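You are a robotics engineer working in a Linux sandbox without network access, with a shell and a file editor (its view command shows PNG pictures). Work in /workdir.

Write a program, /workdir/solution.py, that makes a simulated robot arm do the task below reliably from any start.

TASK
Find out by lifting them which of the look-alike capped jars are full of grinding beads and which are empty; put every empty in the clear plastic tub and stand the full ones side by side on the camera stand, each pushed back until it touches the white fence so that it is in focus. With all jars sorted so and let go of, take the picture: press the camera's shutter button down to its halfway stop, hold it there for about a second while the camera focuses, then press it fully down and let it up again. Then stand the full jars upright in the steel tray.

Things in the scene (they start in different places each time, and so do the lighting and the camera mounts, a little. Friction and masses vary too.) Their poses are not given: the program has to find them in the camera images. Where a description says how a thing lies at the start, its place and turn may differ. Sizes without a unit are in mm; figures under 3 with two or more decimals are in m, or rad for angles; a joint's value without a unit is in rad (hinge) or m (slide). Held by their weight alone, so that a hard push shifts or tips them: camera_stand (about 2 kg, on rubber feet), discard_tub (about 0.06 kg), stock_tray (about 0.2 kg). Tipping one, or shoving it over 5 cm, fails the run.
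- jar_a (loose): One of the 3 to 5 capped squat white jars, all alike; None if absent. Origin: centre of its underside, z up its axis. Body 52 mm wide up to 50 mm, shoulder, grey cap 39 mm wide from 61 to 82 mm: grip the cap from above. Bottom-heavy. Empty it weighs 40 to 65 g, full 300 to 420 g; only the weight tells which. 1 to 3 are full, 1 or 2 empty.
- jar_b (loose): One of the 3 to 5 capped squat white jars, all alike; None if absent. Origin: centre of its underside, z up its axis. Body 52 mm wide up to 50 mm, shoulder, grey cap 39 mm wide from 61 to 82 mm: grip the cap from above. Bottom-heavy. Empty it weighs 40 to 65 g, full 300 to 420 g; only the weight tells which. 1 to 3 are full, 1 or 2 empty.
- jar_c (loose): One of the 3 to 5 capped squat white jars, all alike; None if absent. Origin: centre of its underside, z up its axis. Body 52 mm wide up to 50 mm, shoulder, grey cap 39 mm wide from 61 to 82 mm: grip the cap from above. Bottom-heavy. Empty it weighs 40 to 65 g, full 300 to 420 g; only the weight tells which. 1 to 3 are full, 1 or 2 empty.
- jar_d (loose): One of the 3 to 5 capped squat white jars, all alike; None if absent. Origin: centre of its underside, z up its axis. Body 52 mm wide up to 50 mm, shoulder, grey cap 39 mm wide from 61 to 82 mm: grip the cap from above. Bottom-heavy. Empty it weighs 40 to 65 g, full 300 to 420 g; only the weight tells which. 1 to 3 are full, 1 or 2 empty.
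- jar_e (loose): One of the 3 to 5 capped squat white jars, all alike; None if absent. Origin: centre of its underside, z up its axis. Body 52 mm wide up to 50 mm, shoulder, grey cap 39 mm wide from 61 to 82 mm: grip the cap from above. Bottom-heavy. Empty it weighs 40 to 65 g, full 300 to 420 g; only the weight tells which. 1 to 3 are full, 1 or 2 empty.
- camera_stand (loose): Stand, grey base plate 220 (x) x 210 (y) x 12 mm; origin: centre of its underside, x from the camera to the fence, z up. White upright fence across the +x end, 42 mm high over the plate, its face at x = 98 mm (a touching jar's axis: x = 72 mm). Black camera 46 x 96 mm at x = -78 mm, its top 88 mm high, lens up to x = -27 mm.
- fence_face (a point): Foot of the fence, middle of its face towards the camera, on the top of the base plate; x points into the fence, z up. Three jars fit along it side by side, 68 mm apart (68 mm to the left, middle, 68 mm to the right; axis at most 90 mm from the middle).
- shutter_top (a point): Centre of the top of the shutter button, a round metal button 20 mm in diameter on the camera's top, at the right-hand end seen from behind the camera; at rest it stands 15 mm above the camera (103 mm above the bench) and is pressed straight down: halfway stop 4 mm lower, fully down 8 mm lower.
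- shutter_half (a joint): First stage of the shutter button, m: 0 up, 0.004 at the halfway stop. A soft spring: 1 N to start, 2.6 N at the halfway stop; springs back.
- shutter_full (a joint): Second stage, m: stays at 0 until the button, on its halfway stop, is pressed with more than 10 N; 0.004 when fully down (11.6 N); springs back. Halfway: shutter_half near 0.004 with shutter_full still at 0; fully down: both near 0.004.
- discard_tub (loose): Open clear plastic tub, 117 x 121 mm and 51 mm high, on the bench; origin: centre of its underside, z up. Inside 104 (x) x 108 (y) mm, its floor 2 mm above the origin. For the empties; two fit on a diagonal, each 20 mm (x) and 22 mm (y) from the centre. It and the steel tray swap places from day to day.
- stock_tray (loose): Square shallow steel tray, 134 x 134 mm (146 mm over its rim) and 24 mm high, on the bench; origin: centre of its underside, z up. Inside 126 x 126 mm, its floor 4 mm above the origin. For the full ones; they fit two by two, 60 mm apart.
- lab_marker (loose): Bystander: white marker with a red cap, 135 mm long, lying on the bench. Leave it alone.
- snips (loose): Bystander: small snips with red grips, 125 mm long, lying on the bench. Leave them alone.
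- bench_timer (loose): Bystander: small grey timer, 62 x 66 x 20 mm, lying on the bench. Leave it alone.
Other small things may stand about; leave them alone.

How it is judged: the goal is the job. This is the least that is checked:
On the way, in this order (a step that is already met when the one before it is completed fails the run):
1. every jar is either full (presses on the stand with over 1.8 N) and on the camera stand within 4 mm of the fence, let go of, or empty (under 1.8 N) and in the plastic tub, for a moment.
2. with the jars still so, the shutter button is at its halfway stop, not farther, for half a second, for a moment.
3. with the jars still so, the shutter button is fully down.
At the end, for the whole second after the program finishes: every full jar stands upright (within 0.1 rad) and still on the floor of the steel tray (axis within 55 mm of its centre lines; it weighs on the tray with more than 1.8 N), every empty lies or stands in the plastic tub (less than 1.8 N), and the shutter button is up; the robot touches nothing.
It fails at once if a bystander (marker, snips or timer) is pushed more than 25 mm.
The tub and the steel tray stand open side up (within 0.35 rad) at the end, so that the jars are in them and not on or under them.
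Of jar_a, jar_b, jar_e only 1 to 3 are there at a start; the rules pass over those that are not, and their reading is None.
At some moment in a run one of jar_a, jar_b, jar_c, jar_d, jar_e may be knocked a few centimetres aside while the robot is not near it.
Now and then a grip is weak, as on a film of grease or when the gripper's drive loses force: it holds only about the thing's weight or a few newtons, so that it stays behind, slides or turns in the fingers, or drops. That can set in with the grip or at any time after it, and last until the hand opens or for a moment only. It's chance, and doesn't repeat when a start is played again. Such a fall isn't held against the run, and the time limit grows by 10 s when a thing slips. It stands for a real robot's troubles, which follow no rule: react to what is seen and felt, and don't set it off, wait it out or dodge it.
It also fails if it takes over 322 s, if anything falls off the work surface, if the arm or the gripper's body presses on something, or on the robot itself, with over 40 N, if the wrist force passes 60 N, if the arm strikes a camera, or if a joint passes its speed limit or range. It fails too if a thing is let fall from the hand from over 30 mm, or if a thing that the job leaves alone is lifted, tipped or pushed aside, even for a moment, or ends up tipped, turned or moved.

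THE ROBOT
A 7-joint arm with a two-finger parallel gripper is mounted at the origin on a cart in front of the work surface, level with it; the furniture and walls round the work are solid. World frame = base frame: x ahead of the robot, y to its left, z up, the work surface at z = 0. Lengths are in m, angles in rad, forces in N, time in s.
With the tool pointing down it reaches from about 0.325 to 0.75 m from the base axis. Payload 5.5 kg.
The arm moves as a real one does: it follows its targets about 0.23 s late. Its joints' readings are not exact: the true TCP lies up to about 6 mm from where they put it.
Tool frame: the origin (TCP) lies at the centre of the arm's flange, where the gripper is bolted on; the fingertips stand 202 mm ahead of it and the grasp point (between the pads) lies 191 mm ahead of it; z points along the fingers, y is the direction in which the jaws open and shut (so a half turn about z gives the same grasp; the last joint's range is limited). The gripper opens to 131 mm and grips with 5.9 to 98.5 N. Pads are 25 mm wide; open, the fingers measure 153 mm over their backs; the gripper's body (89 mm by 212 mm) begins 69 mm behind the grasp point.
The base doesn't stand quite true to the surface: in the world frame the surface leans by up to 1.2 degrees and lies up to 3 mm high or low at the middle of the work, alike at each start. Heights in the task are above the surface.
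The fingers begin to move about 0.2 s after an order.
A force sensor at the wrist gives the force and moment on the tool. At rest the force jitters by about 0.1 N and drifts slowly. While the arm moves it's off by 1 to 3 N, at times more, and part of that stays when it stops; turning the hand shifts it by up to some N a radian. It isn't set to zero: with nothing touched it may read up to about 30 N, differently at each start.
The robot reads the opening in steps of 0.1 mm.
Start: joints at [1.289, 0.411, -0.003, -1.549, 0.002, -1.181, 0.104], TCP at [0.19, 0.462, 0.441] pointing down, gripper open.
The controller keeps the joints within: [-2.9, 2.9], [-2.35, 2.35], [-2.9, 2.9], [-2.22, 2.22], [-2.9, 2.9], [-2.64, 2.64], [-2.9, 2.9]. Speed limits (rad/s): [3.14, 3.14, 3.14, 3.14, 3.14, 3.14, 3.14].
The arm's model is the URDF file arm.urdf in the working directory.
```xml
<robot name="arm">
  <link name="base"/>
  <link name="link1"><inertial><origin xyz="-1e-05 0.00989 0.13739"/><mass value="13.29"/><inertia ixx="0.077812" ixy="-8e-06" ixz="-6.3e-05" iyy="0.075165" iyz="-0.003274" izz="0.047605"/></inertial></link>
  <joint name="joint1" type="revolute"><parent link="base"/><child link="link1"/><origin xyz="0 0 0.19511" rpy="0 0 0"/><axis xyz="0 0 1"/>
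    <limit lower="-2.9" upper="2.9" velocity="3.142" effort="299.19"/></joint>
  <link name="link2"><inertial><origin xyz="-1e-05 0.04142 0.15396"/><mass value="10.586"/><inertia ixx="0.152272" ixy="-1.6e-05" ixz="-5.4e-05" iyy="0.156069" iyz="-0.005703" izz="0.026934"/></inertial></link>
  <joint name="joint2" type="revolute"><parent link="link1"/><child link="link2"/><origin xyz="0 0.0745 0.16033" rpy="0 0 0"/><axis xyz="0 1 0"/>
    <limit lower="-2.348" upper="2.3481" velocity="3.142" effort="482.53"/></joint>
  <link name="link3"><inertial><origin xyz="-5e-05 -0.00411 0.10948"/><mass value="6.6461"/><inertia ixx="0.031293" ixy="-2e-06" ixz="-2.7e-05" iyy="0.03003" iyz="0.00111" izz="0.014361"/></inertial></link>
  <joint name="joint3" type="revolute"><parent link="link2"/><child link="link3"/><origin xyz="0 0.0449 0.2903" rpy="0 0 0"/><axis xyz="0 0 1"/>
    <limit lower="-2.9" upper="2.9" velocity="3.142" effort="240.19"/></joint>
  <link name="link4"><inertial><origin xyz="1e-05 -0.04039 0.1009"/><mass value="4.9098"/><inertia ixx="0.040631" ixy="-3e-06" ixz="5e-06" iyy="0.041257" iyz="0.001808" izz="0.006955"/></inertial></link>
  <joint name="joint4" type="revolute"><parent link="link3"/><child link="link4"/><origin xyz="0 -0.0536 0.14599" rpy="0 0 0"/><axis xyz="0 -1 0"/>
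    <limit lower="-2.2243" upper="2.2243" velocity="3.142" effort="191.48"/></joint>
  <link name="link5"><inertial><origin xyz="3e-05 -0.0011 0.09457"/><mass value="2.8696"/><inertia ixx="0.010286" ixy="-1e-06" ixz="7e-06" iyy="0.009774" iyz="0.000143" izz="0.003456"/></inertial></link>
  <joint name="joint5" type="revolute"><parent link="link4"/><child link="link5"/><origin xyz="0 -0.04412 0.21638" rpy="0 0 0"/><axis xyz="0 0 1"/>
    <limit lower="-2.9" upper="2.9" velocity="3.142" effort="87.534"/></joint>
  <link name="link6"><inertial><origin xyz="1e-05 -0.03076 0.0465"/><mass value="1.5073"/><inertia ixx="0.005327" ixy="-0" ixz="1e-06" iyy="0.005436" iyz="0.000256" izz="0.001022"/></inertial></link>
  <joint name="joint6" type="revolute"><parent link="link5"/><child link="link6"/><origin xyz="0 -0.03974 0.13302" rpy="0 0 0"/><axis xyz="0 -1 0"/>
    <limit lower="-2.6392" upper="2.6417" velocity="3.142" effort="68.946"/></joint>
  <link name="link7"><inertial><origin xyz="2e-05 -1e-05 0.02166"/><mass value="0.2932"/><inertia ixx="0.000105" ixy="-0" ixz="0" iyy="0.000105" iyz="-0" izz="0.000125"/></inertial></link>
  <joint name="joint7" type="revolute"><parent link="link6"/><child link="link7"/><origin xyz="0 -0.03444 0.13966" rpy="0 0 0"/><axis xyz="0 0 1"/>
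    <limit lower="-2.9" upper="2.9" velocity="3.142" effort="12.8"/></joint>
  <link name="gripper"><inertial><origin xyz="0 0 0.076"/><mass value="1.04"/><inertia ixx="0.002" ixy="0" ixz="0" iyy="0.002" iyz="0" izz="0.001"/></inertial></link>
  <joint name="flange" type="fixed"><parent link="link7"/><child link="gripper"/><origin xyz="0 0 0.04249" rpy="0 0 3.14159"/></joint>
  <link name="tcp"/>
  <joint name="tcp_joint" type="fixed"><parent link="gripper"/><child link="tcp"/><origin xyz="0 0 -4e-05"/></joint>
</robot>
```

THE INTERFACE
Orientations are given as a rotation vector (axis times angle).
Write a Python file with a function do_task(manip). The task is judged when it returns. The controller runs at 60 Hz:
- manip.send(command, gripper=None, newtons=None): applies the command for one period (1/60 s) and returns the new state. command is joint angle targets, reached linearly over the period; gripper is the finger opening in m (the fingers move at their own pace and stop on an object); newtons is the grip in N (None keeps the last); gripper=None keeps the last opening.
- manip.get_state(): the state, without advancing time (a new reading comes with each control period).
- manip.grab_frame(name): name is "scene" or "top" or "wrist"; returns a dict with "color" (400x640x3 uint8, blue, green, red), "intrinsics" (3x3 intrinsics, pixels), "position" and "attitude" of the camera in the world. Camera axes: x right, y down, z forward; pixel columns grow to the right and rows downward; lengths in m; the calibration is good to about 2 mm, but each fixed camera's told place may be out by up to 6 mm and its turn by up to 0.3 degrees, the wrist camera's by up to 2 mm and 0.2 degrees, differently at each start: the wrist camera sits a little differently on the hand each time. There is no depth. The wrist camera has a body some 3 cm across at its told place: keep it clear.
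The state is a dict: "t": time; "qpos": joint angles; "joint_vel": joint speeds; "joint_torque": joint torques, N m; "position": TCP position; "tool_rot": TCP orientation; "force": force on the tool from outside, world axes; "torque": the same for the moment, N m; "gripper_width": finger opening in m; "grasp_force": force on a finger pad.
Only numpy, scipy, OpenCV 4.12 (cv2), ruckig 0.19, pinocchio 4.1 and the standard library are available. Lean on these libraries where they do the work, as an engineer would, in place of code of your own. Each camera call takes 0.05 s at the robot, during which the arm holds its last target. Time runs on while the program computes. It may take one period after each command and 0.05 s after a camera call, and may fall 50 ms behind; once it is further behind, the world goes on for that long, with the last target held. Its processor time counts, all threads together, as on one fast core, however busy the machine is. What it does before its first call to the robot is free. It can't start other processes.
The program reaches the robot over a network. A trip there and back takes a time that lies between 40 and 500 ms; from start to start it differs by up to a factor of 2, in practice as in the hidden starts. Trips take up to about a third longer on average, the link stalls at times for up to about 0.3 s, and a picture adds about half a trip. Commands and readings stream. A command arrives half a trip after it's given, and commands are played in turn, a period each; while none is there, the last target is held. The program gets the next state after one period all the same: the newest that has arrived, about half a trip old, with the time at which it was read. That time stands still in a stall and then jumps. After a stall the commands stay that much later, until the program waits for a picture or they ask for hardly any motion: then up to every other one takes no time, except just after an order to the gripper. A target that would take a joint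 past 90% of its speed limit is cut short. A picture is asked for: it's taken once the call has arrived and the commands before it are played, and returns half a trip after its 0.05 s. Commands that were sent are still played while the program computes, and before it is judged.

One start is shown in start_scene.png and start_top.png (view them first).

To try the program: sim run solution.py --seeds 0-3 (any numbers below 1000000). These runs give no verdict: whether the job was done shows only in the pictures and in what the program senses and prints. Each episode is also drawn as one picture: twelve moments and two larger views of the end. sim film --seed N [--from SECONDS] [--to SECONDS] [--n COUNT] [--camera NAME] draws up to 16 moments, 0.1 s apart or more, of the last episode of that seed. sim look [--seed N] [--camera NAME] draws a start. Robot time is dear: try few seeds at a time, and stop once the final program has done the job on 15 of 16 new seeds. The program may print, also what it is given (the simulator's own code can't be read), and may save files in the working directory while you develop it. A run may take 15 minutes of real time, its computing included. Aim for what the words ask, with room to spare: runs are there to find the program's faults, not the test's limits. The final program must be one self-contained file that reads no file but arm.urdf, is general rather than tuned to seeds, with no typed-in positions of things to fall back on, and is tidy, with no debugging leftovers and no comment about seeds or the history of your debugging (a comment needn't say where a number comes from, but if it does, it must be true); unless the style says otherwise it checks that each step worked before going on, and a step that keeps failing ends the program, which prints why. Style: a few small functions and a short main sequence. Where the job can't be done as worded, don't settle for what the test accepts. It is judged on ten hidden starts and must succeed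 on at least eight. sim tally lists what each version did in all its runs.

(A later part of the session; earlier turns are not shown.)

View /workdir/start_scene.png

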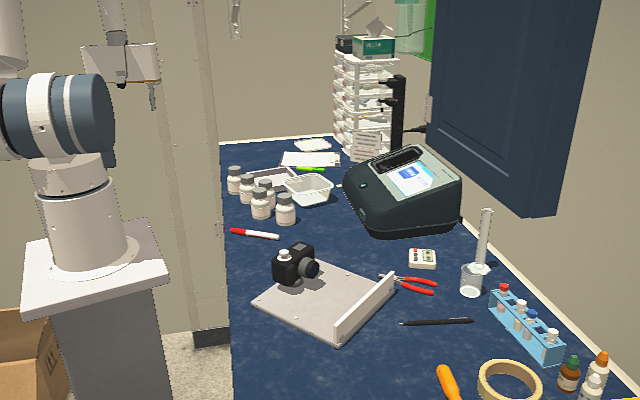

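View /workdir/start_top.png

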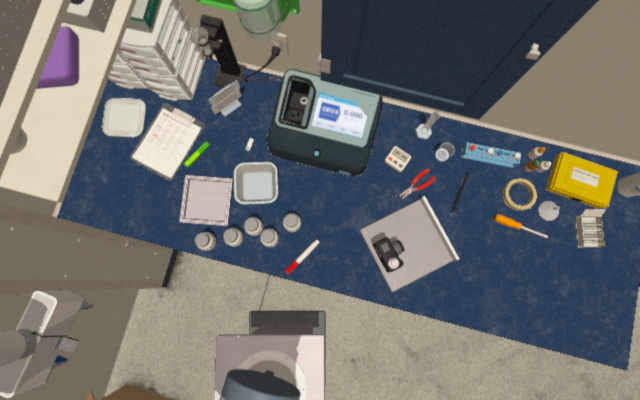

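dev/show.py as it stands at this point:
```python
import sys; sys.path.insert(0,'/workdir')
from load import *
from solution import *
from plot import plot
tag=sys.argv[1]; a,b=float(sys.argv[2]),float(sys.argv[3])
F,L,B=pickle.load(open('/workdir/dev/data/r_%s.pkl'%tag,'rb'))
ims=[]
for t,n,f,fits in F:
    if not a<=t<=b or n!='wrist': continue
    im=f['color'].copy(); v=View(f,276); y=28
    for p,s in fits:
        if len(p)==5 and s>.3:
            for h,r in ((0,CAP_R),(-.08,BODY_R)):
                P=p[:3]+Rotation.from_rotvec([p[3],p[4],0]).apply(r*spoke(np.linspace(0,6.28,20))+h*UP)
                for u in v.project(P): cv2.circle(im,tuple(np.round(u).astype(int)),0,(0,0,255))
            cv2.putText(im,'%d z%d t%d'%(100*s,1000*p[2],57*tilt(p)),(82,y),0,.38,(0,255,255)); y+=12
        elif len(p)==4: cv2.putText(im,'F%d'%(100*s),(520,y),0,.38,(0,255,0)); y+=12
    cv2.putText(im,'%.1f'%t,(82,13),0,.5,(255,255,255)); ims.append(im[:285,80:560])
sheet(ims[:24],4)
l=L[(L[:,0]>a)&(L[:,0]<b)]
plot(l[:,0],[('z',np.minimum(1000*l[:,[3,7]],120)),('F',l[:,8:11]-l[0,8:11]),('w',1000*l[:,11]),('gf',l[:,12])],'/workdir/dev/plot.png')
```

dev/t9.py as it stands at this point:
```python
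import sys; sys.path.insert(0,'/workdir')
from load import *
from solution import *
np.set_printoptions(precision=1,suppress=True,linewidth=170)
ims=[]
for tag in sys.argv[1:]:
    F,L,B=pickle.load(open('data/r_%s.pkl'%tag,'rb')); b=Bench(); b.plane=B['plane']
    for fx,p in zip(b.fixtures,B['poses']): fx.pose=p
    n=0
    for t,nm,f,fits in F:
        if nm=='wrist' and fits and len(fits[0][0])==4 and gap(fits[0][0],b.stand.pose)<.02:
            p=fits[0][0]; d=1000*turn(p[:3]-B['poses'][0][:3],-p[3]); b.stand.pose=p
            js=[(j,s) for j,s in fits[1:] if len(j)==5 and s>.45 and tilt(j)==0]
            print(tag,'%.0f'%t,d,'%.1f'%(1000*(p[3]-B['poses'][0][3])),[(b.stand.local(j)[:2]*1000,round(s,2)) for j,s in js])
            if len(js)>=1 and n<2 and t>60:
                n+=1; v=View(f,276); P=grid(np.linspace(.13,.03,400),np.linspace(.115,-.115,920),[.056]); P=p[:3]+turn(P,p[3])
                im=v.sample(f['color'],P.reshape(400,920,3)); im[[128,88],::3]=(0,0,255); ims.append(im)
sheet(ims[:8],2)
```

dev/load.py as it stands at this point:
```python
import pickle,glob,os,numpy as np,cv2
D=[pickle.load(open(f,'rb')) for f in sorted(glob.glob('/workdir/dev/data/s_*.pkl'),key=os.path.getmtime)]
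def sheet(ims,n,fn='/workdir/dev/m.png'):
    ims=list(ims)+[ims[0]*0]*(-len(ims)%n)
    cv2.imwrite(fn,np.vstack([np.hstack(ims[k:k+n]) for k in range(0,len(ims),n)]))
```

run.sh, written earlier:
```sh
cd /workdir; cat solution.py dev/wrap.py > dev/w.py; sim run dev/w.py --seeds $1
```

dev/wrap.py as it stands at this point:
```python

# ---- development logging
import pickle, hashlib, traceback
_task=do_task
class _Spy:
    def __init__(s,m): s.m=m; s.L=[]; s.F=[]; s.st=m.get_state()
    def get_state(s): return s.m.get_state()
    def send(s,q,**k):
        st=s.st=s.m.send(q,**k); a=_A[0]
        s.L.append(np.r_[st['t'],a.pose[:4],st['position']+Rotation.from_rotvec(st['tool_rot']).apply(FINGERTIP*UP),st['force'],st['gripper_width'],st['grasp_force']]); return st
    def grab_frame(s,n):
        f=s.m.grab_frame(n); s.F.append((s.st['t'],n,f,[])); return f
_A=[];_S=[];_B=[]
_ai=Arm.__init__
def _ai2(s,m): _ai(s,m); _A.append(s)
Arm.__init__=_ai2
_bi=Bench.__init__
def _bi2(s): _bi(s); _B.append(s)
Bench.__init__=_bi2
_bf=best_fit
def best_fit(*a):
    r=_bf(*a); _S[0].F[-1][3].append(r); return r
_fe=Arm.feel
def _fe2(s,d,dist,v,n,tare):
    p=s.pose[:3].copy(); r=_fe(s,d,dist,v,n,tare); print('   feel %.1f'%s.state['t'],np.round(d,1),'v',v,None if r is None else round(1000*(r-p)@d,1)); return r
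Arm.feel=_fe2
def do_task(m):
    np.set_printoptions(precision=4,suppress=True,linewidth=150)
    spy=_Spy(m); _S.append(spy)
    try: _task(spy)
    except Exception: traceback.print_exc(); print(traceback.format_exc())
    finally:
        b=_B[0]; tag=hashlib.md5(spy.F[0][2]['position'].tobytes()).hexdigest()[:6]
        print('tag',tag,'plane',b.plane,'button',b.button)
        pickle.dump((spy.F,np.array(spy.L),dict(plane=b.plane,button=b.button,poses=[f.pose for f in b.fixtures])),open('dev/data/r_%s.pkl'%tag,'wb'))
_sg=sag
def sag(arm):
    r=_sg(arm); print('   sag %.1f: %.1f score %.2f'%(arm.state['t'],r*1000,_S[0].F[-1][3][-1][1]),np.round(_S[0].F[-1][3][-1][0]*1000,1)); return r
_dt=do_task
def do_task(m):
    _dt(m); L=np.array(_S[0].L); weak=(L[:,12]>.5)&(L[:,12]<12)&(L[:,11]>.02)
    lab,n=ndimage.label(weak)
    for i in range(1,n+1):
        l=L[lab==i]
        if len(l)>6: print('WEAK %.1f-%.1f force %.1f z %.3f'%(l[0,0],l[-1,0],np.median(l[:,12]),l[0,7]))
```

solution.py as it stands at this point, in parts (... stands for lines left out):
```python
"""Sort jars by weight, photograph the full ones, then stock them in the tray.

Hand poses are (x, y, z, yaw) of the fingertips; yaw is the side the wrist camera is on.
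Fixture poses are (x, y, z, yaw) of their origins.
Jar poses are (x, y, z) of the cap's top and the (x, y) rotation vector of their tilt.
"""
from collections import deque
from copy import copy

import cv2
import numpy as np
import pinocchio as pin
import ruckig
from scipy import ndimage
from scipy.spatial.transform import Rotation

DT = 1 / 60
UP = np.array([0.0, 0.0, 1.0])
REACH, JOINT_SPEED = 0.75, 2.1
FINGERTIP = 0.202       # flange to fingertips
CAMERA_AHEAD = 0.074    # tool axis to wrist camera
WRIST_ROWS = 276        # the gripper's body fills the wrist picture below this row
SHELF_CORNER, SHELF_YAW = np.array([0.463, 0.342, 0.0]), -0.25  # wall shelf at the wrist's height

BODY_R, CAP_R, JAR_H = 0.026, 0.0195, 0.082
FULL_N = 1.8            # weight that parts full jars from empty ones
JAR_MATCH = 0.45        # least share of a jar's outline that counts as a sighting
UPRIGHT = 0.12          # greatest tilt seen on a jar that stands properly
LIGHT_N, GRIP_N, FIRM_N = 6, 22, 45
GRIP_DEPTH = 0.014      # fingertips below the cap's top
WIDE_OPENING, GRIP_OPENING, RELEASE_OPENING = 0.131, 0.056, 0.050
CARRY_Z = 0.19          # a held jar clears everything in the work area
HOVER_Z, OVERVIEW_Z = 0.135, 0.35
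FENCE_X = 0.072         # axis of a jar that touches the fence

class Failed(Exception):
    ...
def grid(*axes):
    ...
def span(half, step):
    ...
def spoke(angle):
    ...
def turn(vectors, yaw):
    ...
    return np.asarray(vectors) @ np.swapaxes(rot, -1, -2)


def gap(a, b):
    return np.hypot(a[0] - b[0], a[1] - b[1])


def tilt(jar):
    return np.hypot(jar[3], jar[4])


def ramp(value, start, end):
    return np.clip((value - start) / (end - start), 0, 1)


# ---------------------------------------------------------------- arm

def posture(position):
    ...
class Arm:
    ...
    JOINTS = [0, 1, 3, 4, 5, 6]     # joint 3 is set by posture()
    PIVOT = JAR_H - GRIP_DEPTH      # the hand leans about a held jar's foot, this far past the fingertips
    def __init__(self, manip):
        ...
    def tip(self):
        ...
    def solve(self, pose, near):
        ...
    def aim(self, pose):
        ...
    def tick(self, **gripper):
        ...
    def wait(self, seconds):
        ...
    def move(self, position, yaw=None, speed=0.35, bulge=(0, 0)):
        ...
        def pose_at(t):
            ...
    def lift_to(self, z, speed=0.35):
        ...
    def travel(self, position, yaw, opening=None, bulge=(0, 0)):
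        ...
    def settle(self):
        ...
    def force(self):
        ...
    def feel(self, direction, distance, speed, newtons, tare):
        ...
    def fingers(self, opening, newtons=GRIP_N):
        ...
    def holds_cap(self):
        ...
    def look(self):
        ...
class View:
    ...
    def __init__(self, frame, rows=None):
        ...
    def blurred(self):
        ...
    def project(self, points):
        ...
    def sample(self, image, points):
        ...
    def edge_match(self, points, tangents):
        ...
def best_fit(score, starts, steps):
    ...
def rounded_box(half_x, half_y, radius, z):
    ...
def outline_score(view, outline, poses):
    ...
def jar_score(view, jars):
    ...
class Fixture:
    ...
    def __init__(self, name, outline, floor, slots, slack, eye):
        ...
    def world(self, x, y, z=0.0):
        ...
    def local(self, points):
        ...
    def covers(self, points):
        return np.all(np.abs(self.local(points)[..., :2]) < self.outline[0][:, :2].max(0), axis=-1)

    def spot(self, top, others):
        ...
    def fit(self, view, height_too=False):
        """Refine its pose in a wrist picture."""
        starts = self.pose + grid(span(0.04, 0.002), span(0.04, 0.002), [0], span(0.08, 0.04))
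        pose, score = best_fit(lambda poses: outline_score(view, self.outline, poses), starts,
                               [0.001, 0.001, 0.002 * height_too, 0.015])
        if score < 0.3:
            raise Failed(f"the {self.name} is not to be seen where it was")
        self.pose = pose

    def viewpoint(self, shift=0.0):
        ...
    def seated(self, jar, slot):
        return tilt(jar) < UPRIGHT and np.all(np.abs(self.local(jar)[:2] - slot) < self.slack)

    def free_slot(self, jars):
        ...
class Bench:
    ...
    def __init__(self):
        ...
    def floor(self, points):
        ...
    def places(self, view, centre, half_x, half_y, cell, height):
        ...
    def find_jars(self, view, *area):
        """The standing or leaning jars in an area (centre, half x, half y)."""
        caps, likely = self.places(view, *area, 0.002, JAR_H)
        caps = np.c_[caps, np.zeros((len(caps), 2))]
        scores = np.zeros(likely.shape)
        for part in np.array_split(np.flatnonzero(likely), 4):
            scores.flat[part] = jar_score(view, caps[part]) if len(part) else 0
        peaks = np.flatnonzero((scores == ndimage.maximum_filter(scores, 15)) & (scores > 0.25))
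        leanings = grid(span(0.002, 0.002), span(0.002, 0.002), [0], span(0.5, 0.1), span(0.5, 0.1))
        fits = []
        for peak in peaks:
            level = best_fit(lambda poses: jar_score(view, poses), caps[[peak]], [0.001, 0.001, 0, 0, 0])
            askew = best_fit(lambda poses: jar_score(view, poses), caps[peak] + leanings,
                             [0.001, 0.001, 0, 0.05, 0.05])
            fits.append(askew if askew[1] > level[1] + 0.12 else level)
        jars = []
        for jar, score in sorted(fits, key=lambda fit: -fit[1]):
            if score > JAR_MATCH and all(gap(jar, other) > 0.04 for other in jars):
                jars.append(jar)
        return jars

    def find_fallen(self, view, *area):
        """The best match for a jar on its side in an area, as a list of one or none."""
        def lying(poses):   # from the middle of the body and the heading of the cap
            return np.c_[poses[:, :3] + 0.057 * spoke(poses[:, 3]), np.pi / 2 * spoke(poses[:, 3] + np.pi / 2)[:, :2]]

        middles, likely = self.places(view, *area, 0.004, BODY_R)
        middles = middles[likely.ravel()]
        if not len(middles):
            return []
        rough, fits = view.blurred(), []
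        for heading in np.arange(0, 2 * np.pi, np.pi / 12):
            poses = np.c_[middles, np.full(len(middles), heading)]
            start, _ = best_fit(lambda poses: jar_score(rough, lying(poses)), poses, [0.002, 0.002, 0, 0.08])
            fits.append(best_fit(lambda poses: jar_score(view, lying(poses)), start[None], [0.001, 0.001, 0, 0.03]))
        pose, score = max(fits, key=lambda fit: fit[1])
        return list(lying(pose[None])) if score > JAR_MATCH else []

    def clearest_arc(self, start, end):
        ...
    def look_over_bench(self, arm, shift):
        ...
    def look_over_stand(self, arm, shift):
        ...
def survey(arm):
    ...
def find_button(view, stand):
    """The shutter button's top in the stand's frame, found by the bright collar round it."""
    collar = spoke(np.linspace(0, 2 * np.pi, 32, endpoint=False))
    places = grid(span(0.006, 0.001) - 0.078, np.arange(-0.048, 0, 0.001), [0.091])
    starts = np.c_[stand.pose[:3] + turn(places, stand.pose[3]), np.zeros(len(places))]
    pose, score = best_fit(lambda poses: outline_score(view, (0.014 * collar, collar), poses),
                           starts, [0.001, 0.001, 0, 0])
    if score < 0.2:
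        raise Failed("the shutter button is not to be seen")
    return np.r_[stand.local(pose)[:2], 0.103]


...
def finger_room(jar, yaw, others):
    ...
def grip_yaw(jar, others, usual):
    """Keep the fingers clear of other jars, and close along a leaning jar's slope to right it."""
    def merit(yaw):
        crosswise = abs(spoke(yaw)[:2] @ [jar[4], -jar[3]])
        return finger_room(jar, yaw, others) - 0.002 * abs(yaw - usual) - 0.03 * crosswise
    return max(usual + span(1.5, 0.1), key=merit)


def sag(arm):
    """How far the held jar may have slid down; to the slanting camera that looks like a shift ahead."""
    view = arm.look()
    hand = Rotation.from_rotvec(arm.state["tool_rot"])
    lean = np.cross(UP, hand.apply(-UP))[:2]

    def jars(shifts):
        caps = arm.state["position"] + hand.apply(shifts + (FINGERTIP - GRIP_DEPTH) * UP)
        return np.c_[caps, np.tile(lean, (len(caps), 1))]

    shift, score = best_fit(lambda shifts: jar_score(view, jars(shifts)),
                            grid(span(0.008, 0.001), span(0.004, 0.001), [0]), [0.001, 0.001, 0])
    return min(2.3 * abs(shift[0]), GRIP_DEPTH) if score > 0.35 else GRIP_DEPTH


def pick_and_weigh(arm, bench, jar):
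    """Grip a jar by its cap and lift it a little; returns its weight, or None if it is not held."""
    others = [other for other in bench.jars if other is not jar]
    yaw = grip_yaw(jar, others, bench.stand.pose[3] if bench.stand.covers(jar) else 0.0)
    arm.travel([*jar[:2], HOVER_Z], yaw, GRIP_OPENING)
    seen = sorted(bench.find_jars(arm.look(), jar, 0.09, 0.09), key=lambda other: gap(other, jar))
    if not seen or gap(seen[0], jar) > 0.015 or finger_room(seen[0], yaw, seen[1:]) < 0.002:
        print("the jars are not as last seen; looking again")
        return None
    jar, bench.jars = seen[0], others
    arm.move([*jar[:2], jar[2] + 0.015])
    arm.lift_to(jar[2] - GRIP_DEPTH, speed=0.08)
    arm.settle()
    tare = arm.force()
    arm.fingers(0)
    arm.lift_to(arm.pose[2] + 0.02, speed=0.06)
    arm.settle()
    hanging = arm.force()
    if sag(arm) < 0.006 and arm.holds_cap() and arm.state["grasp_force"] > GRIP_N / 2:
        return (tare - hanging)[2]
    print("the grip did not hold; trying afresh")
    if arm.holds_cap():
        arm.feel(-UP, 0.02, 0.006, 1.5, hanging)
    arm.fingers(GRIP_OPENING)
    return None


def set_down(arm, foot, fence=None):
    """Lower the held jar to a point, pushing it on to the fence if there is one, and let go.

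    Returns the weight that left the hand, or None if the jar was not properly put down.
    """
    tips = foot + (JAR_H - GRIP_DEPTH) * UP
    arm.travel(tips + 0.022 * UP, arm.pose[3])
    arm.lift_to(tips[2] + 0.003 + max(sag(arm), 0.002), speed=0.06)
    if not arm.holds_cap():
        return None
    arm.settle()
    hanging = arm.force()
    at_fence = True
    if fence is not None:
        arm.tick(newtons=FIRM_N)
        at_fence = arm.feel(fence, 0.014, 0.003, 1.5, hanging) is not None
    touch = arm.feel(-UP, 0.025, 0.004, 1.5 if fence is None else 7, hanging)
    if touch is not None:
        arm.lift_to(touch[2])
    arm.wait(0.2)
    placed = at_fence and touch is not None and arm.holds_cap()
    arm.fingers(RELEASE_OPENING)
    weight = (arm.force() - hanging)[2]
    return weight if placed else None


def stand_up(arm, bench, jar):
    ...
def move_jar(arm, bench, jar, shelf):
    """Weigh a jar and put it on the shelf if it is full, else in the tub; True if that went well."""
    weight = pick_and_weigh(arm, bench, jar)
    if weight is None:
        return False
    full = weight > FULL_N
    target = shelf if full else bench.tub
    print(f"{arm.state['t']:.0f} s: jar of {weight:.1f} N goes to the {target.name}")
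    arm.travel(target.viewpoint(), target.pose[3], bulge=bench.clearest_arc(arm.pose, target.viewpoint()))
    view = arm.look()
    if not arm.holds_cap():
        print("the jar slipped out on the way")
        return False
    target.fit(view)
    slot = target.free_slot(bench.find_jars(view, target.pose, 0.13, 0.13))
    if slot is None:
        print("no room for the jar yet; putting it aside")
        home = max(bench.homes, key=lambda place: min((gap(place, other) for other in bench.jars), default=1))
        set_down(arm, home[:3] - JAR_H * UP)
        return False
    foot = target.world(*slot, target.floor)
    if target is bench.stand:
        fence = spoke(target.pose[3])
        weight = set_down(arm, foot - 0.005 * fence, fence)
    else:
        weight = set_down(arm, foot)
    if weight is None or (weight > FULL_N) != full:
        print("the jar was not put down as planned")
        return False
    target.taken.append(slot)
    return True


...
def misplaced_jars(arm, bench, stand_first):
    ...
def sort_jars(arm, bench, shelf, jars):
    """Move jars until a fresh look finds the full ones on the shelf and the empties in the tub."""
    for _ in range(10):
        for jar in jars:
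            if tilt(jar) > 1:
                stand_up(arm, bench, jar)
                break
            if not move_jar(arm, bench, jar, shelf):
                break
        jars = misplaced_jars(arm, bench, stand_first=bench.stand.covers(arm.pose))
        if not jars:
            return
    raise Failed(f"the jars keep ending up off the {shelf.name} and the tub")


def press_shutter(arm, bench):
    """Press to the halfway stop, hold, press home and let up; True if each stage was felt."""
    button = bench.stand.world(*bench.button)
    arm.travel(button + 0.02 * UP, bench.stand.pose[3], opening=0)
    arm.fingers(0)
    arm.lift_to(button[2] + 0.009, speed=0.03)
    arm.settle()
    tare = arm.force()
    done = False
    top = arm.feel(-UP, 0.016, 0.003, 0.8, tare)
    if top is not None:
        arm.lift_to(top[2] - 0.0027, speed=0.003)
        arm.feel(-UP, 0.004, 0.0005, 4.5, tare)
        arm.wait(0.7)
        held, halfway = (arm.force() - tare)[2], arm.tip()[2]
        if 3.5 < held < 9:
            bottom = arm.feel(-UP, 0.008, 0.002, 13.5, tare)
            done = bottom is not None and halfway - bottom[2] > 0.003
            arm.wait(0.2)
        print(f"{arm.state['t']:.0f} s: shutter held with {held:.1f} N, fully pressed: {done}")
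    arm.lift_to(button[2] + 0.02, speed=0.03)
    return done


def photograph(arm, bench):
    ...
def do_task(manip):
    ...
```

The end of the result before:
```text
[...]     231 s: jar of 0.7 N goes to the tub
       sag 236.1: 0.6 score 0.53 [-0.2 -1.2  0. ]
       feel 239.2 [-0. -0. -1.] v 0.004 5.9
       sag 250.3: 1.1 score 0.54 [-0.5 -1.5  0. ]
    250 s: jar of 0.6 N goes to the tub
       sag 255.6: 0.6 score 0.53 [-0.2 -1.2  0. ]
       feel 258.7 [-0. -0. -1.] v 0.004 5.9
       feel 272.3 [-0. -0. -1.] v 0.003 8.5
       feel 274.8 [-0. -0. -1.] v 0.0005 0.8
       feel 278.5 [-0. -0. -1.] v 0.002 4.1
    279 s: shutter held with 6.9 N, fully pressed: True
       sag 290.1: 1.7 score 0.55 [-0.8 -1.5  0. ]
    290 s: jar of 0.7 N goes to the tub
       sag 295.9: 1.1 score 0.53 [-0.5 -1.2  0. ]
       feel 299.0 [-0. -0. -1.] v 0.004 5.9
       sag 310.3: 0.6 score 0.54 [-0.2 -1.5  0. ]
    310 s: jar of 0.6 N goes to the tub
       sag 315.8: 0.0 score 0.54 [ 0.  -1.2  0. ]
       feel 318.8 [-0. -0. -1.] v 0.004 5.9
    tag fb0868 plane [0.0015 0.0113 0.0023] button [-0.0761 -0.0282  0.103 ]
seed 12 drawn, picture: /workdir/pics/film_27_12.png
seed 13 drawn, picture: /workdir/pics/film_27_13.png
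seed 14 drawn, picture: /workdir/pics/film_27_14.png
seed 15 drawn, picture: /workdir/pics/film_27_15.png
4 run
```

```bash
cd /workdir/dev; python3 show.py fb0868 105 160; cp m.png m2.png; python3 show.py 0a12b8 96 142; python3 t9.py 0a12b8 510489 9f8b47 fb0868 | sed 's/np.float64//g;s/array//g' | grep '(('; cp m.png m3.png; python3 show.py 0a12b8 120 142
```

View /workdir/dev/m2.png

View /workdir/dev/m.png

```text
0a12b8 65 [ 0. -0.  0.] 0.0 [(([71.1,  2.1]), (0.64))]
0a12b8 76 [0.3 0.2 0. ] 0.0 [(([70.5,  2. ]), (0.63)), (([70.4, 69.7]), (0.61))]
0a12b8 102 [ 0. -0.  0.] 3.7 [(([70.8,  1.6]), (0.64)), (([70.8, 69.7]), (0.6))]
0a12b8 134 [-0.1 -0.2  0. ] 3.7 [(([71.1, 69.8]), (0.6))]
0a12b8 145 [0.1 0.2 0. ] 0.0 [(([70.5, 69.9]), (0.61))]
0a12b8 157 [-0.2  0.1  0. ] 0.0 [(([70.8, 70.1]), (0.61))]
0a12b8 170 [-0.2  0.1  0. ] 3.7 [(([70.8, 69.9]), (0.61))]
510489 57 [ 0. -0.  0.] 0.0 [(([71.3,  1.1]), (0.65))]
510489 78 [ 0. -0.  0.] 0.0 [(([71.3,  1.1]), (0.67)), (([71.5, 69.7]), (0.62))]
510489 111 [ 0.2 -0.1  0. ] 0.0 [(([ 71.5, -67.1]), (0.64)), (([71. ,  0.9]), (0.64)), (([71.2, 69.5]), (0.64))]
510489 132 [ 0. -0.  0.] 0.0 [(([ 71.5, -67.1]), (0.64)), (([71.3,  1.1]), (0.65)), (([71.3, 69.8]), (0.63))]
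9f8b47 81 [-0.1 -0.2  0. ] 3.7 [(([71.2,  1.4]), (0.61))]
9f8b47 93 [-0.1 -0.2  0. ] 3.7 [(([71.3,  1.7]), (0.62)), (([71.4, 69.1]), (0.64))]
9f8b47 117 [-0.2  0.1  0. ] 3.7 [(([71.4,  1.3]), (0.61)), (([71.5, 68.8]), (0.63))]
fb0868 78 [-0.2  0.1  0. ] -0.0 [(([72.2,  2.1]), (0.62))]
fb0868 99 [-0.2  0.1  0. ] 3.7 [(([72.2,  1.8]), (0.61)), (([72.7, 70.5]), (0.63))]
fb0868 111 [ 0.2 -0.1  0. ] 0.0 [(([ 71.3, -65.5]), (0.66)), (([71.4,  2.1]), (0.61)), (([71.7, 71. ]), (0.62))]
fb0868 205 [ 0. -0.  0.] 0.0 [(([ 71.3, -65.8]), (0.66)), (([71.8,  2.2]), (0.6)), (([71.6, 70.7]), (0.61))]
fb0868 266 [0. 0. 0.] 0.0 [(([ 71.5, -65.8]), (0.66)), (([72. ,  2.2]), (0.6)), (([72.2, 71. ]), (0.62))]
```

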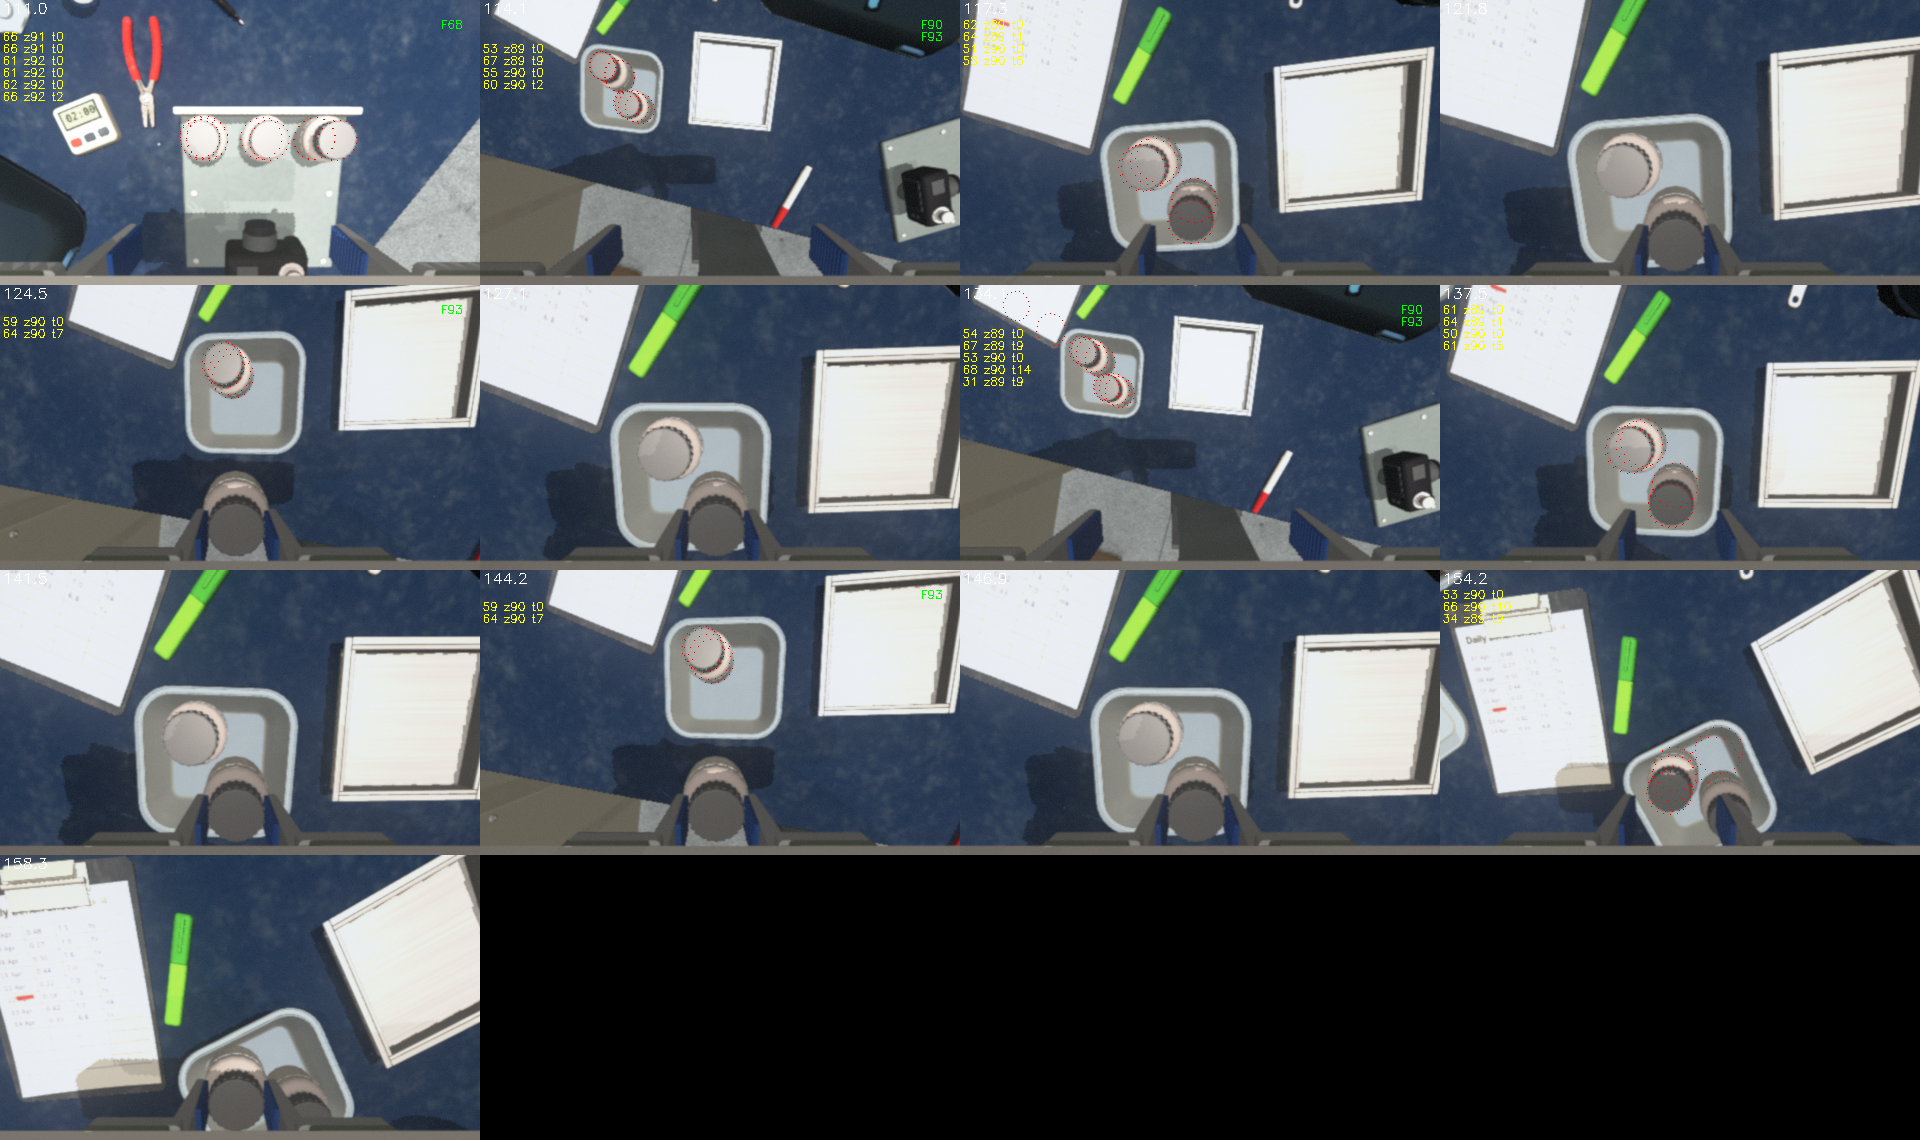

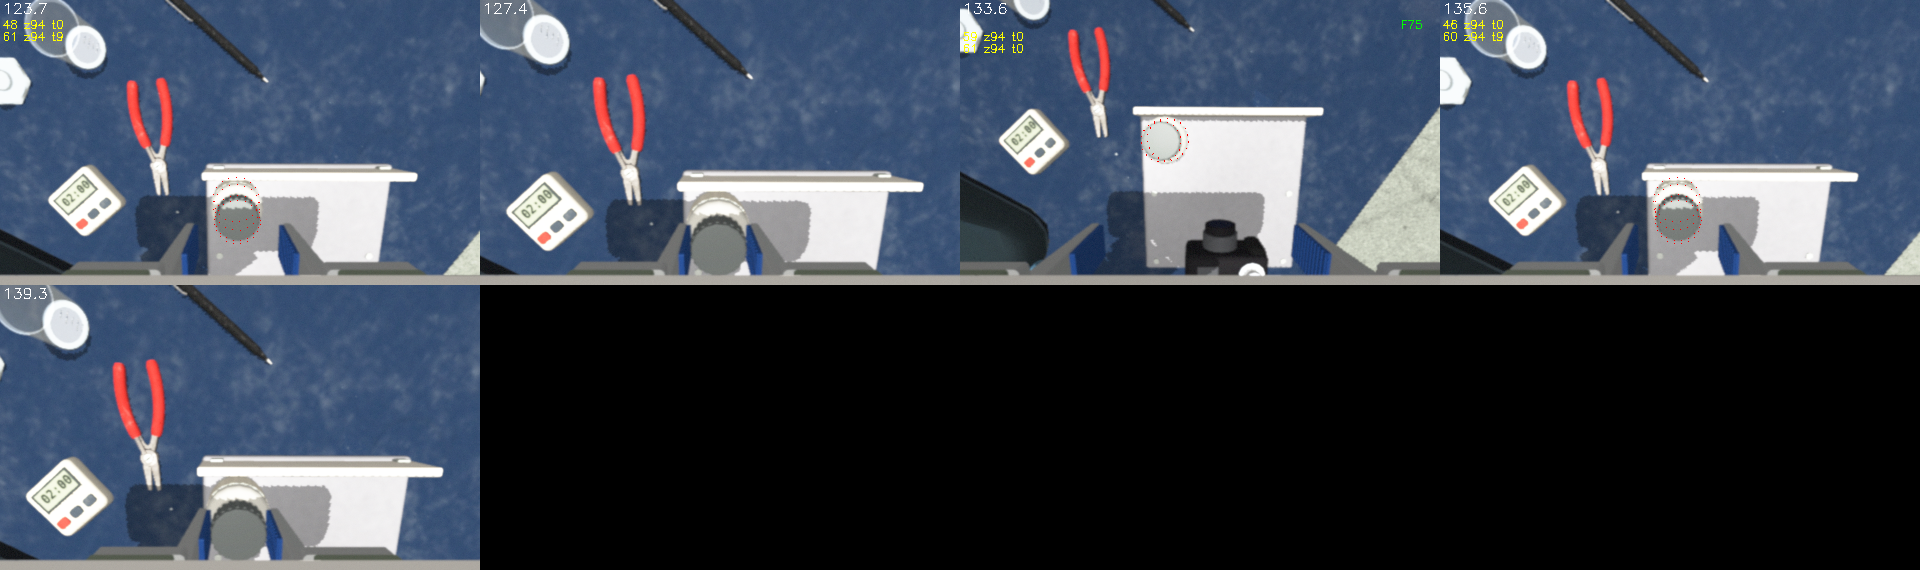

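```bash
cd /workdir; python3 - <<'E'
s=open('solution.py').read()
def rep(a,b,n=1):
    global s
    assert s.count(a)>=1,a
    s=s.replace(a,b)
def between(a,b,new):
    global s
    i=s.index(a); j=s.index(b,i); s=s[:i]+new+s[j:]
between("            level = best_fit","        jars = []\n        for jar, score",'''            jar, score = best_fit(match, caps[[peak]], [0.001, 0.001, 0, 0, 0])
            if score < JAR_MATCH:   # a leaning jar has more ways to fit by chance, so it must fit better
                jar, score = best_fit(match, caps[peak] + leanings, [0.001, 0.001, 0, 0.05, 0.05])
                score -= 0.06
            fits.append((jar, score))
''')
rep("        fits = []\n        for peak","        match, fits = partial(jar_score, view), []\n        for peak")
rep("from copy import copy\n","from copy import copy\nfrom functools import partial\n")
rep("JAR_MATCH = 0.45 ","JAR_MATCH = 0.42 ")
rep("UPRIGHT = 0.12          # greatest tilt seen on a jar that stands properly\n","")
rep("return tilt(jar) < UPRIGHT and np.all(","return np.all(")
rep("if score > JAR_MATCH else []","if score > JAR_MATCH + 0.03 else []")
between("def sag(arm)","def pick_and_weigh",'''def cap_in_hand(arm):
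    """Where the held cap appears to be (x, y, 0 in the tool frame); None if it is not seen."""
    view = arm.look()
    hand = Rotation.from_rotvec(arm.state["tool_rot"])
    lean = np.cross(UP, hand.apply(-UP))[:2]

    def match(shifts):
        caps = arm.state["position"] + hand.apply(shifts + (FINGERTIP - GRIP_DEPTH) * UP)
        return jar_score(view, np.c_[caps, np.tile(lean, (len(caps), 1))])

    shift, score = best_fit(match, grid(span(0.01, 0.001), span(0.004, 0.001), [0]), [0.001, 0.001, 0])
    return shift if score > 0.33 else None


def sag(before, after):
    """How far a jar may have slid down in the fingers; to the slanting camera it seems to move ahead."""
    if before is None or after is None:
        return GRIP_DEPTH
    return min(2.3 * abs(after[0] - before[0]), GRIP_DEPTH)


''')
rep('''returns its weight, or None if it is not held."""''','''returns (weight, cap in hand), or None if not held."""''')
rep('''    arm.fingers(0)
    arm.lift_to(arm.pose[2] + 0.02''','''    arm.fingers(0)
    gripped = cap_in_hand(arm)
    arm.lift_to(arm.pose[2] + 0.02''')
rep('''    if sag(arm) < 0.006 and arm.holds_cap() and arm.state["grasp_force"] > GRIP_N / 2:
        return (tare - hanging)[2]
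''','''    cap = cap_in_hand(arm)
    slid = min(sag(gripped, cap), sag(np.zeros(3), cap))    # from where it was seen, or was aimed at
    if slid < 0.004 and arm.holds_cap() and arm.state["grasp_force"] > GRIP_N / 2:
        return (tare - hanging)[2], cap
''')
rep("def set_down(arm, foot, fence=None)","def set_down(arm, cap, foot, fence=None)")
rep("tips = foot + (JAR_H - GRIP_DEPTH) * UP","tips = foot + (JAR_H - GRIP_DEPTH) * UP - turn(cap * [1, -1, 0], arm.pose[3])")
rep("max(sag(arm), 0.002)","max(sag(cap, cap_in_hand(arm)), 0.002)")
rep('''    weight = pick_and_weigh(arm, bench, jar)
    if weight is None:
        return False
''','''    held = pick_and_weigh(arm, bench, jar)
    if held is None:
        return False
    weight, cap = held
''')
rep("set_down(arm, home","set_down(arm, cap, home"); rep("= set_down(arm, foot","= set_down(arm, cap, foot")
rep("lambda poses: outline_score(view, self.outline, poses), starts,\n                               [","partial(outline_score, view, self.outline), starts,\n                               [")
rep("lambda poses: outline_score(view, (0.014 * collar, collar), poses),\n                           starts,","partial(outline_score, view, (0.014 * collar, collar)), starts,")
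rep('''def tilt(jar):
    return np.hypot(jar[3], jar[4])


''','')
rep("if tilt(jar) > 1:","if np.hypot(*jar[3:]) > 1:")
open('solution.py','w').write(s)
w=open('dev/wrap.py').read()
i=w.index('_sg=sag'); j=w.index('_dt=do_task')
w=w[:i]+'''_sg=cap_in_hand
def cap_in_hand(arm):
    r=_sg(arm); print('   cap %.1f: score %.2f'%(arm.state['t'],_S[0].F[-1][3][-1][1]),np.round(_S[0].F[-1][3][-1][0]*1000,1)); return r
'''+w[j:]
open('dev/wrap.py','w').write(w)
E
cat > dev/t11.py <<'E'
import sys,glob; sys.path.insert(0,'/workdir')
from load import *
T=[];Fa=[]
for fn in sorted(glob.glob('/workdir/dev/data/r_*.pkl'),key=os.path.getmtime)[-int(sys.argv[1]):]:
    F,L,B=pickle.load(open(fn,'rb'))
    for t,n,f,fits in F:
        for p,s in fits:
            if len(p)==5 and .33<s<.52: print(fn[-10:-4],'%.1f'%t,'%.2f'%s,np.round(p,3),'eye z %.2f'%f['position'][2])
E
python3 dev/t11.py 4; bash dev/run.sh 15,12,16,17 | grep -v "feel\|peaks"
```

```text
9f8b47 40.2 0.33 [0.437 0.126 0.086 0.    0.   ] eye z 0.37
9f8b47 40.2 0.50 [ 0.434  0.126  0.086 -0.088  0.162] eye z 0.37
0a12b8 9.3 0.34 [ 0.425 -0.304  0.096 -0.038 -0.013] eye z 0.53
0a12b8 18.7 0.43 [0.46  0.088 0.088 0.1   0.112] eye z 0.37
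0a12b8 53.0 0.34 [ 0.425 -0.304  0.096 -0.05   0.025] eye z 0.53
0a12b8 79.2 0.34 [ 0.427 -0.308  0.096  0.025  0.05 ] eye z 0.53
0a12b8 98.6 0.35 [ 0.424 -0.305  0.096 -0.038  0.012] eye z 0.53
0a12b8 104.6 0.51 [ 0.446 -0.441  0.094  0.     0.   ] eye z 0.32
0a12b8 123.7 0.48 [ 0.512 -0.423  0.095  0.     0.   ] eye z 0.32
0a12b8 135.6 0.46 [ 0.512 -0.423  0.095  0.     0.   ] eye z 0.32
0a12b8 147.6 0.47 [ 0.512 -0.423  0.095  0.     0.   ] eye z 0.32
0a12b8 159.6 0.46 [ 0.512 -0.423  0.095  0.     0.   ] eye z 0.32
0a12b8 171.7 0.47 [ 0.512 -0.423  0.095  0.     0.   ] eye z 0.32
0a12b8 179.2 0.52 [0.609 0.206 0.093 0.    0.   ] eye z 0.37
510489 9.1 0.35 [ 0.456 -0.258  0.095  0.     0.   ] eye z 0.53
510489 9.1 0.36 [ 0.456 -0.258  0.095  0.025 -0.   ] eye z 0.53
510489 70.5 0.47 [0.421 0.193 0.087 0.    0.   ] eye z 0.32
510489 70.5 0.49 [ 0.42   0.192  0.087 -0.    -0.025] eye z 0.32
510489 107.9 0.35 [ 0.456 -0.258  0.095  0.     0.   ] eye z 0.53
510489 107.9 0.37 [ 0.456 -0.259  0.095  0.05   0.012] eye z 0.53
510489 107.9 0.41 [ 0.581  0.077  0.088  0.2   -0.038] eye z 0.53
510489 128.9 0.34 [ 0.456 -0.258  0.095  0.     0.   ] eye z 0.53
510489 128.9 0.35 [ 0.456 -0.258  0.095  0.037 -0.   ] eye z 0.53
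510489 128.9 0.41 [ 0.582  0.078  0.088  0.2   -0.025] eye z 0.53
510489 134.5 0.51 [ 0.412 -0.407  0.094  0.     0.   ] eye z 0.32
510489 134.5 0.42 [ 0.538 -0.38   0.094  0.15  -0.075] eye z 0.32
510489 142.2 0.45 [ 0.622  0.096  0.088 -0.25  -0.138] eye z 0.37
510489 162.0 0.35 [0.625 0.093 0.088 0.    0.   ] eye z 0.37
510489 162.0 0.45 [ 0.623  0.094  0.088 -0.125 -0.1  ] eye z 0.37
510489 180.3 0.47 [ 0.622  0.096  0.088 -0.25  -0.15 ] eye z 0.37
510489 190.0 0.36 [ 0.457 -0.257  0.095  0.     0.   ] eye z 0.53
510489 190.0 0.37 [ 0.456 -0.258  0.095  0.037 -0.013] eye z 0.53
510489 190.0 0.42 [ 0.581  0.077  0.088  0.2   -0.038] eye z 0.53
fb0868 117.3 0.51 [0.599 0.251 0.09  0.    0.   ] eye z 0.32
fb0868 137.5 0.51 [0.599 0.25  0.09  0.    0.   ] eye z 0.32
fb0868 154.2 0.35 [ 0.603  0.202  0.089 -0.05   0.15 ] eye z 0.31
fb0868 165.4 0.38 [ 0.596  0.185  0.089  0.312 -0.088] eye z 0.53
fb0868 168.7 0.51 [0.599 0.251 0.09  0.    0.   ] eye z 0.32
fb0868 226.4 0.51 [0.596 0.257 0.09  0.    0.   ] eye z 0.32
fb0868 246.1 0.51 [0.596 0.257 0.09  0.    0.   ] eye z 0.32
fb0868 285.9 0.50 [0.596 0.256 0.09  0.    0.   ] eye z 0.32
fb0868 306.1 0.51 [0.596 0.257 0.09  0.    0.   ] eye z 0.32
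seed 15: ran (199.19 s, 5.8 s of it while the program computed)
  printed:
       cap 16.0: score 0.56 [-0.5 -1.5  0. ]
       cap 17.4: score 0.56 [-0.5 -1.5  0. ]
    17 s: jar of 0.8 N goes to the tub
       cap 23.2: score 0.51 [-1.5 -1.2  0. ]
       cap 34.2: score 0.57 [-0.5 -1.5  0. ]
       cap 35.9: score 0.56 [-0.5 -1.5  0. ]
    36 s: jar of 0.8 N goes to the tub
       cap 41.6: score 0.50 [-1.5 -1.2  0. ]
       cap 52.0: score 0.62 [-0.5 -1.5  0. ]
       cap 53.5: score 0.62 [-0.5 -1.8  0. ]
    53 s: jar of 3.0 N goes to the camera stand
       cap 59.3: score 0.55 [-0.8 -1.8  0. ]
       cap 72.8: score 0.60 [-0.5 -1.5  0. ]
       cap 74.3: score 0.59 [-0.5 -1.5  0. ]
    74 s: jar of 3.6 N goes to the camera stand
       cap 80.3: score 0.51 [-1.  -1.8  0. ]
       cap 94.3: score 0.54 [-0.5 -2.   0. ]
       cap 96.0: score 0.54 [-0.5 -1.8  0. ]
    96 s: jar of 3.5 N goes to the camera stand
       cap 102.4: score 0.52 [-1.3 -1.8  0. ]
    130 s: shutter held with 6.6 N, fully pressed: True
       cap 142.1: score 0.41 [-0.3 -1.2  0. ]
       cap 143.6: score 0.49 [-0.3 -1.2  0. ]
    144 s: jar of 3.9 N goes to the tray
       cap 150.1: score 0.53 [-0.  -1.5  0. ]
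       cap 161.4: score 0.44 [-0.  -1.8  0. ]
       cap 162.9: score 0.49 [-0.  -1.5  0. ]
    163 s: jar of 3.1 N goes to the tray
       cap 168.8: score 0.54 [-0.  -1.5  0. ]
       cap 179.7: score 0.43 [-0.5 -1.8  0. ]
       cap 181.2: score 0.49 [-0.3 -1.5  0. ]
    181 s: jar of 3.5 N goes to the tray
       cap 187.2: score 0.51 [-0.  -1.5  0. ]
    198 s: done; 3 full in the tray, 2 empty in the tub
    tag fb0868 plane [0.0011 0.0106 0.0027] button [-0.076 -0.028  0.103]
seed 12: ran (147.41 s, 5.55 s of it while the program computed)
  printed:
       cap 14.7: score 0.53 [-0.5 -0.8  0. ]
       cap 16.1: score 0.53 [-0.5 -0.8  0. ]
    16 s: jar of 0.9 N goes to the tub
       cap 21.3: score 0.54 [-2.  -0.2  0. ]
       cap 31.4: score 0.54 [-0.5 -0.5  0. ]
       cap 33.0: score 0.41 [2.5 1.8 0. ]
    the grip did not hold; trying afresh
       cap 41.5: score 0.54 [-0.5 -0.8  0. ]
       cap 42.9: score 0.53 [-0.5 -0.2  0. ]
    43 s: jar of 3.7 N goes to the camera stand
       cap 48.6: score 0.46 [-1.5  0.   0. ]
       cap 63.3: score 0.56 [-0.5 -0.8  0. ]
       cap 64.7: score 0.58 [-0.5 -0.8  0. ]
    65 s: jar of 3.8 N goes to the camera stand
       cap 71.1: score 0.45 [-1.3 -0.8  0. ]
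    97 s: shutter held with 6.5 N, fully pressed: True
       cap 109.7: score 0.45 [-0.   0.2  0. ]
       cap 111.2: score 0.51 [-0.   0.2  0. ]
    111 s: jar of 3.9 N goes to the tray
       cap 117.7: score 0.52 [-0.   0.2  0. ]
       cap 128.6: score 0.42 [-0.  -0.2  0. ]
       cap 130.0: score 0.51 [-0.3 -0.2  0. ]
    130 s: jar of 3.5 N goes to the tray
       cap 136.2: score 0.53 [-0.  0.  0.]
    146 s: done; 2 full in the tray, 1 empty in the tub
    tag 0a12b8 plane [0.0032 0.0097 0.0032] button [-0.0758 -0.0271  0.103 ]
seed 16: ran (201.25 s, 7.42 s of it while the program computed)
  printed:
       cap 15.4: score 0.57 [-0.5 -0.8  0. ]
       cap 16.9: score 0.56 [-0.5 -0.8  0. ]
    17 s: jar of 3.1 N goes to the camera stand
       cap 22.3: score 0.49 [-1.3 -0.8  0. ]
       cap 35.3: score 0.59 [-0.5 -0.5  0. ]
       cap 36.8: score 0.59 [-0.5 -0.5  0. ]
    37 s: jar of 4.0 N goes to the camera stand
       cap 42.2: score 0.47 [-1.5 -1.   0. ]
       cap 56.0: score 0.56 [-0.5 -0.2  0. ]
       cap 57.5: score 0.57 [-0.5 -0.2  0. ]
    57 s: jar of 0.6 N goes to the tub
       cap 62.0: score 0.47 [-1.8 -0.2  0. ]
       cap 72.0: score 0.56 [-0.5  0.   0. ]
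       cap 73.5: score 0.17 [10.2 -4.2  0. ]
    the grip did not hold; trying afresh
       cap 82.6: score 0.56 [-0.5  0.2  0. ]
       cap 84.1: score 0.55 [-0.5  0.2  0. ]
    84 s: jar of 0.5 N goes to the tub
       cap 89.3: score 0.49 [-1.3  0.   0. ]
       cap 99.5: score 0.51 [-0.5 -0.5  0. ]
       cap 101.0: score 0.51 [-0.5 -0.5  0. ]
    101 s: jar of 4.3 N goes to the camera stand
       cap 106.8: score 0.50 [-1.3 -0.2  0. ]
    133 s: shutter held with 6.7 N, fully pressed: True
       cap 145.0: score 0.45 [-0.  0.  0.]
       cap 146.5: score 0.51 [-0.3  0.   0. ]
    146 s: jar of 4.5 N goes to the tray
       cap 152.9: score 0.52 [ 0.2 -0.2  0. ]
       cap 164.0: score 0.44 [-0.5  0.   0. ]
       cap 165.5: score 0.49 [-0.5  0.2  0. ]
    166 s: jar of 4.1 N goes to the tray
       cap 171.8: score 0.48 [-0.  -0.2  0. ]
       cap 182.6: score 0.40 [-0.3 -0.2  0. ]
       cap 184.0: score 0.47 [-0.8 -0.2  0. ]
    184 s: jar of 3.5 N goes to the tray
       cap 190.3: score 0.45 [ 1.  -0.8  0. ]
    200 s: done; 3 full in the tray, 2 empty in the tub
    tag 80a124 plane [0.0018 0.0083 0.0017] button [-0.0765 -0.0278  0.103 ]
    WEAK 72.0-72.7 force 1.2 z 0.072
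seed 17: ran (79.93 s, 7.52 s of it while the program computed)
  printed:
       cap 15.4: score 0.53 [-0.5 -0.2  0. ]
       cap 16.8: score 0.52 [-0.5 -0.2  0. ]
    17 s: jar of 4.0 N goes to the camera stand
       cap 22.1: score 0.53 [-1.3 -0.2  0. ]
       cap 35.6: score 0.52 [-0.5  0.   0. ]
       cap 37.0: score 0.43 [1.2 2.8 0. ]
    the grip did not hold; trying afresh
       cap 45.6: score 0.53 [-0.5 -0.2  0. ]
       cap 47.1: score 0.52 [-0.5  0.   0. ]
    47 s: jar of 4.0 N goes to the camera stand
       cap 52.8: score 0.51 [-1.5 -0.2  0. ]
    the jars are not as last seen; looking again
    stopped: a jar is missing
    tag 67a8e8 plane [0.002  0.0095 0.0038] button [-0.0759 -0.0275  0.103 ]
seed 12 drawn, picture: /workdir/pics/film_31_12.png
seed 15 drawn, picture: /workdir/pics/film_31_15.png
seed 16 drawn, picture: /workdir/pics/film_31_16.png
seed 17 drawn, picture: /workdir/pics/film_31_17.png
4 run
```

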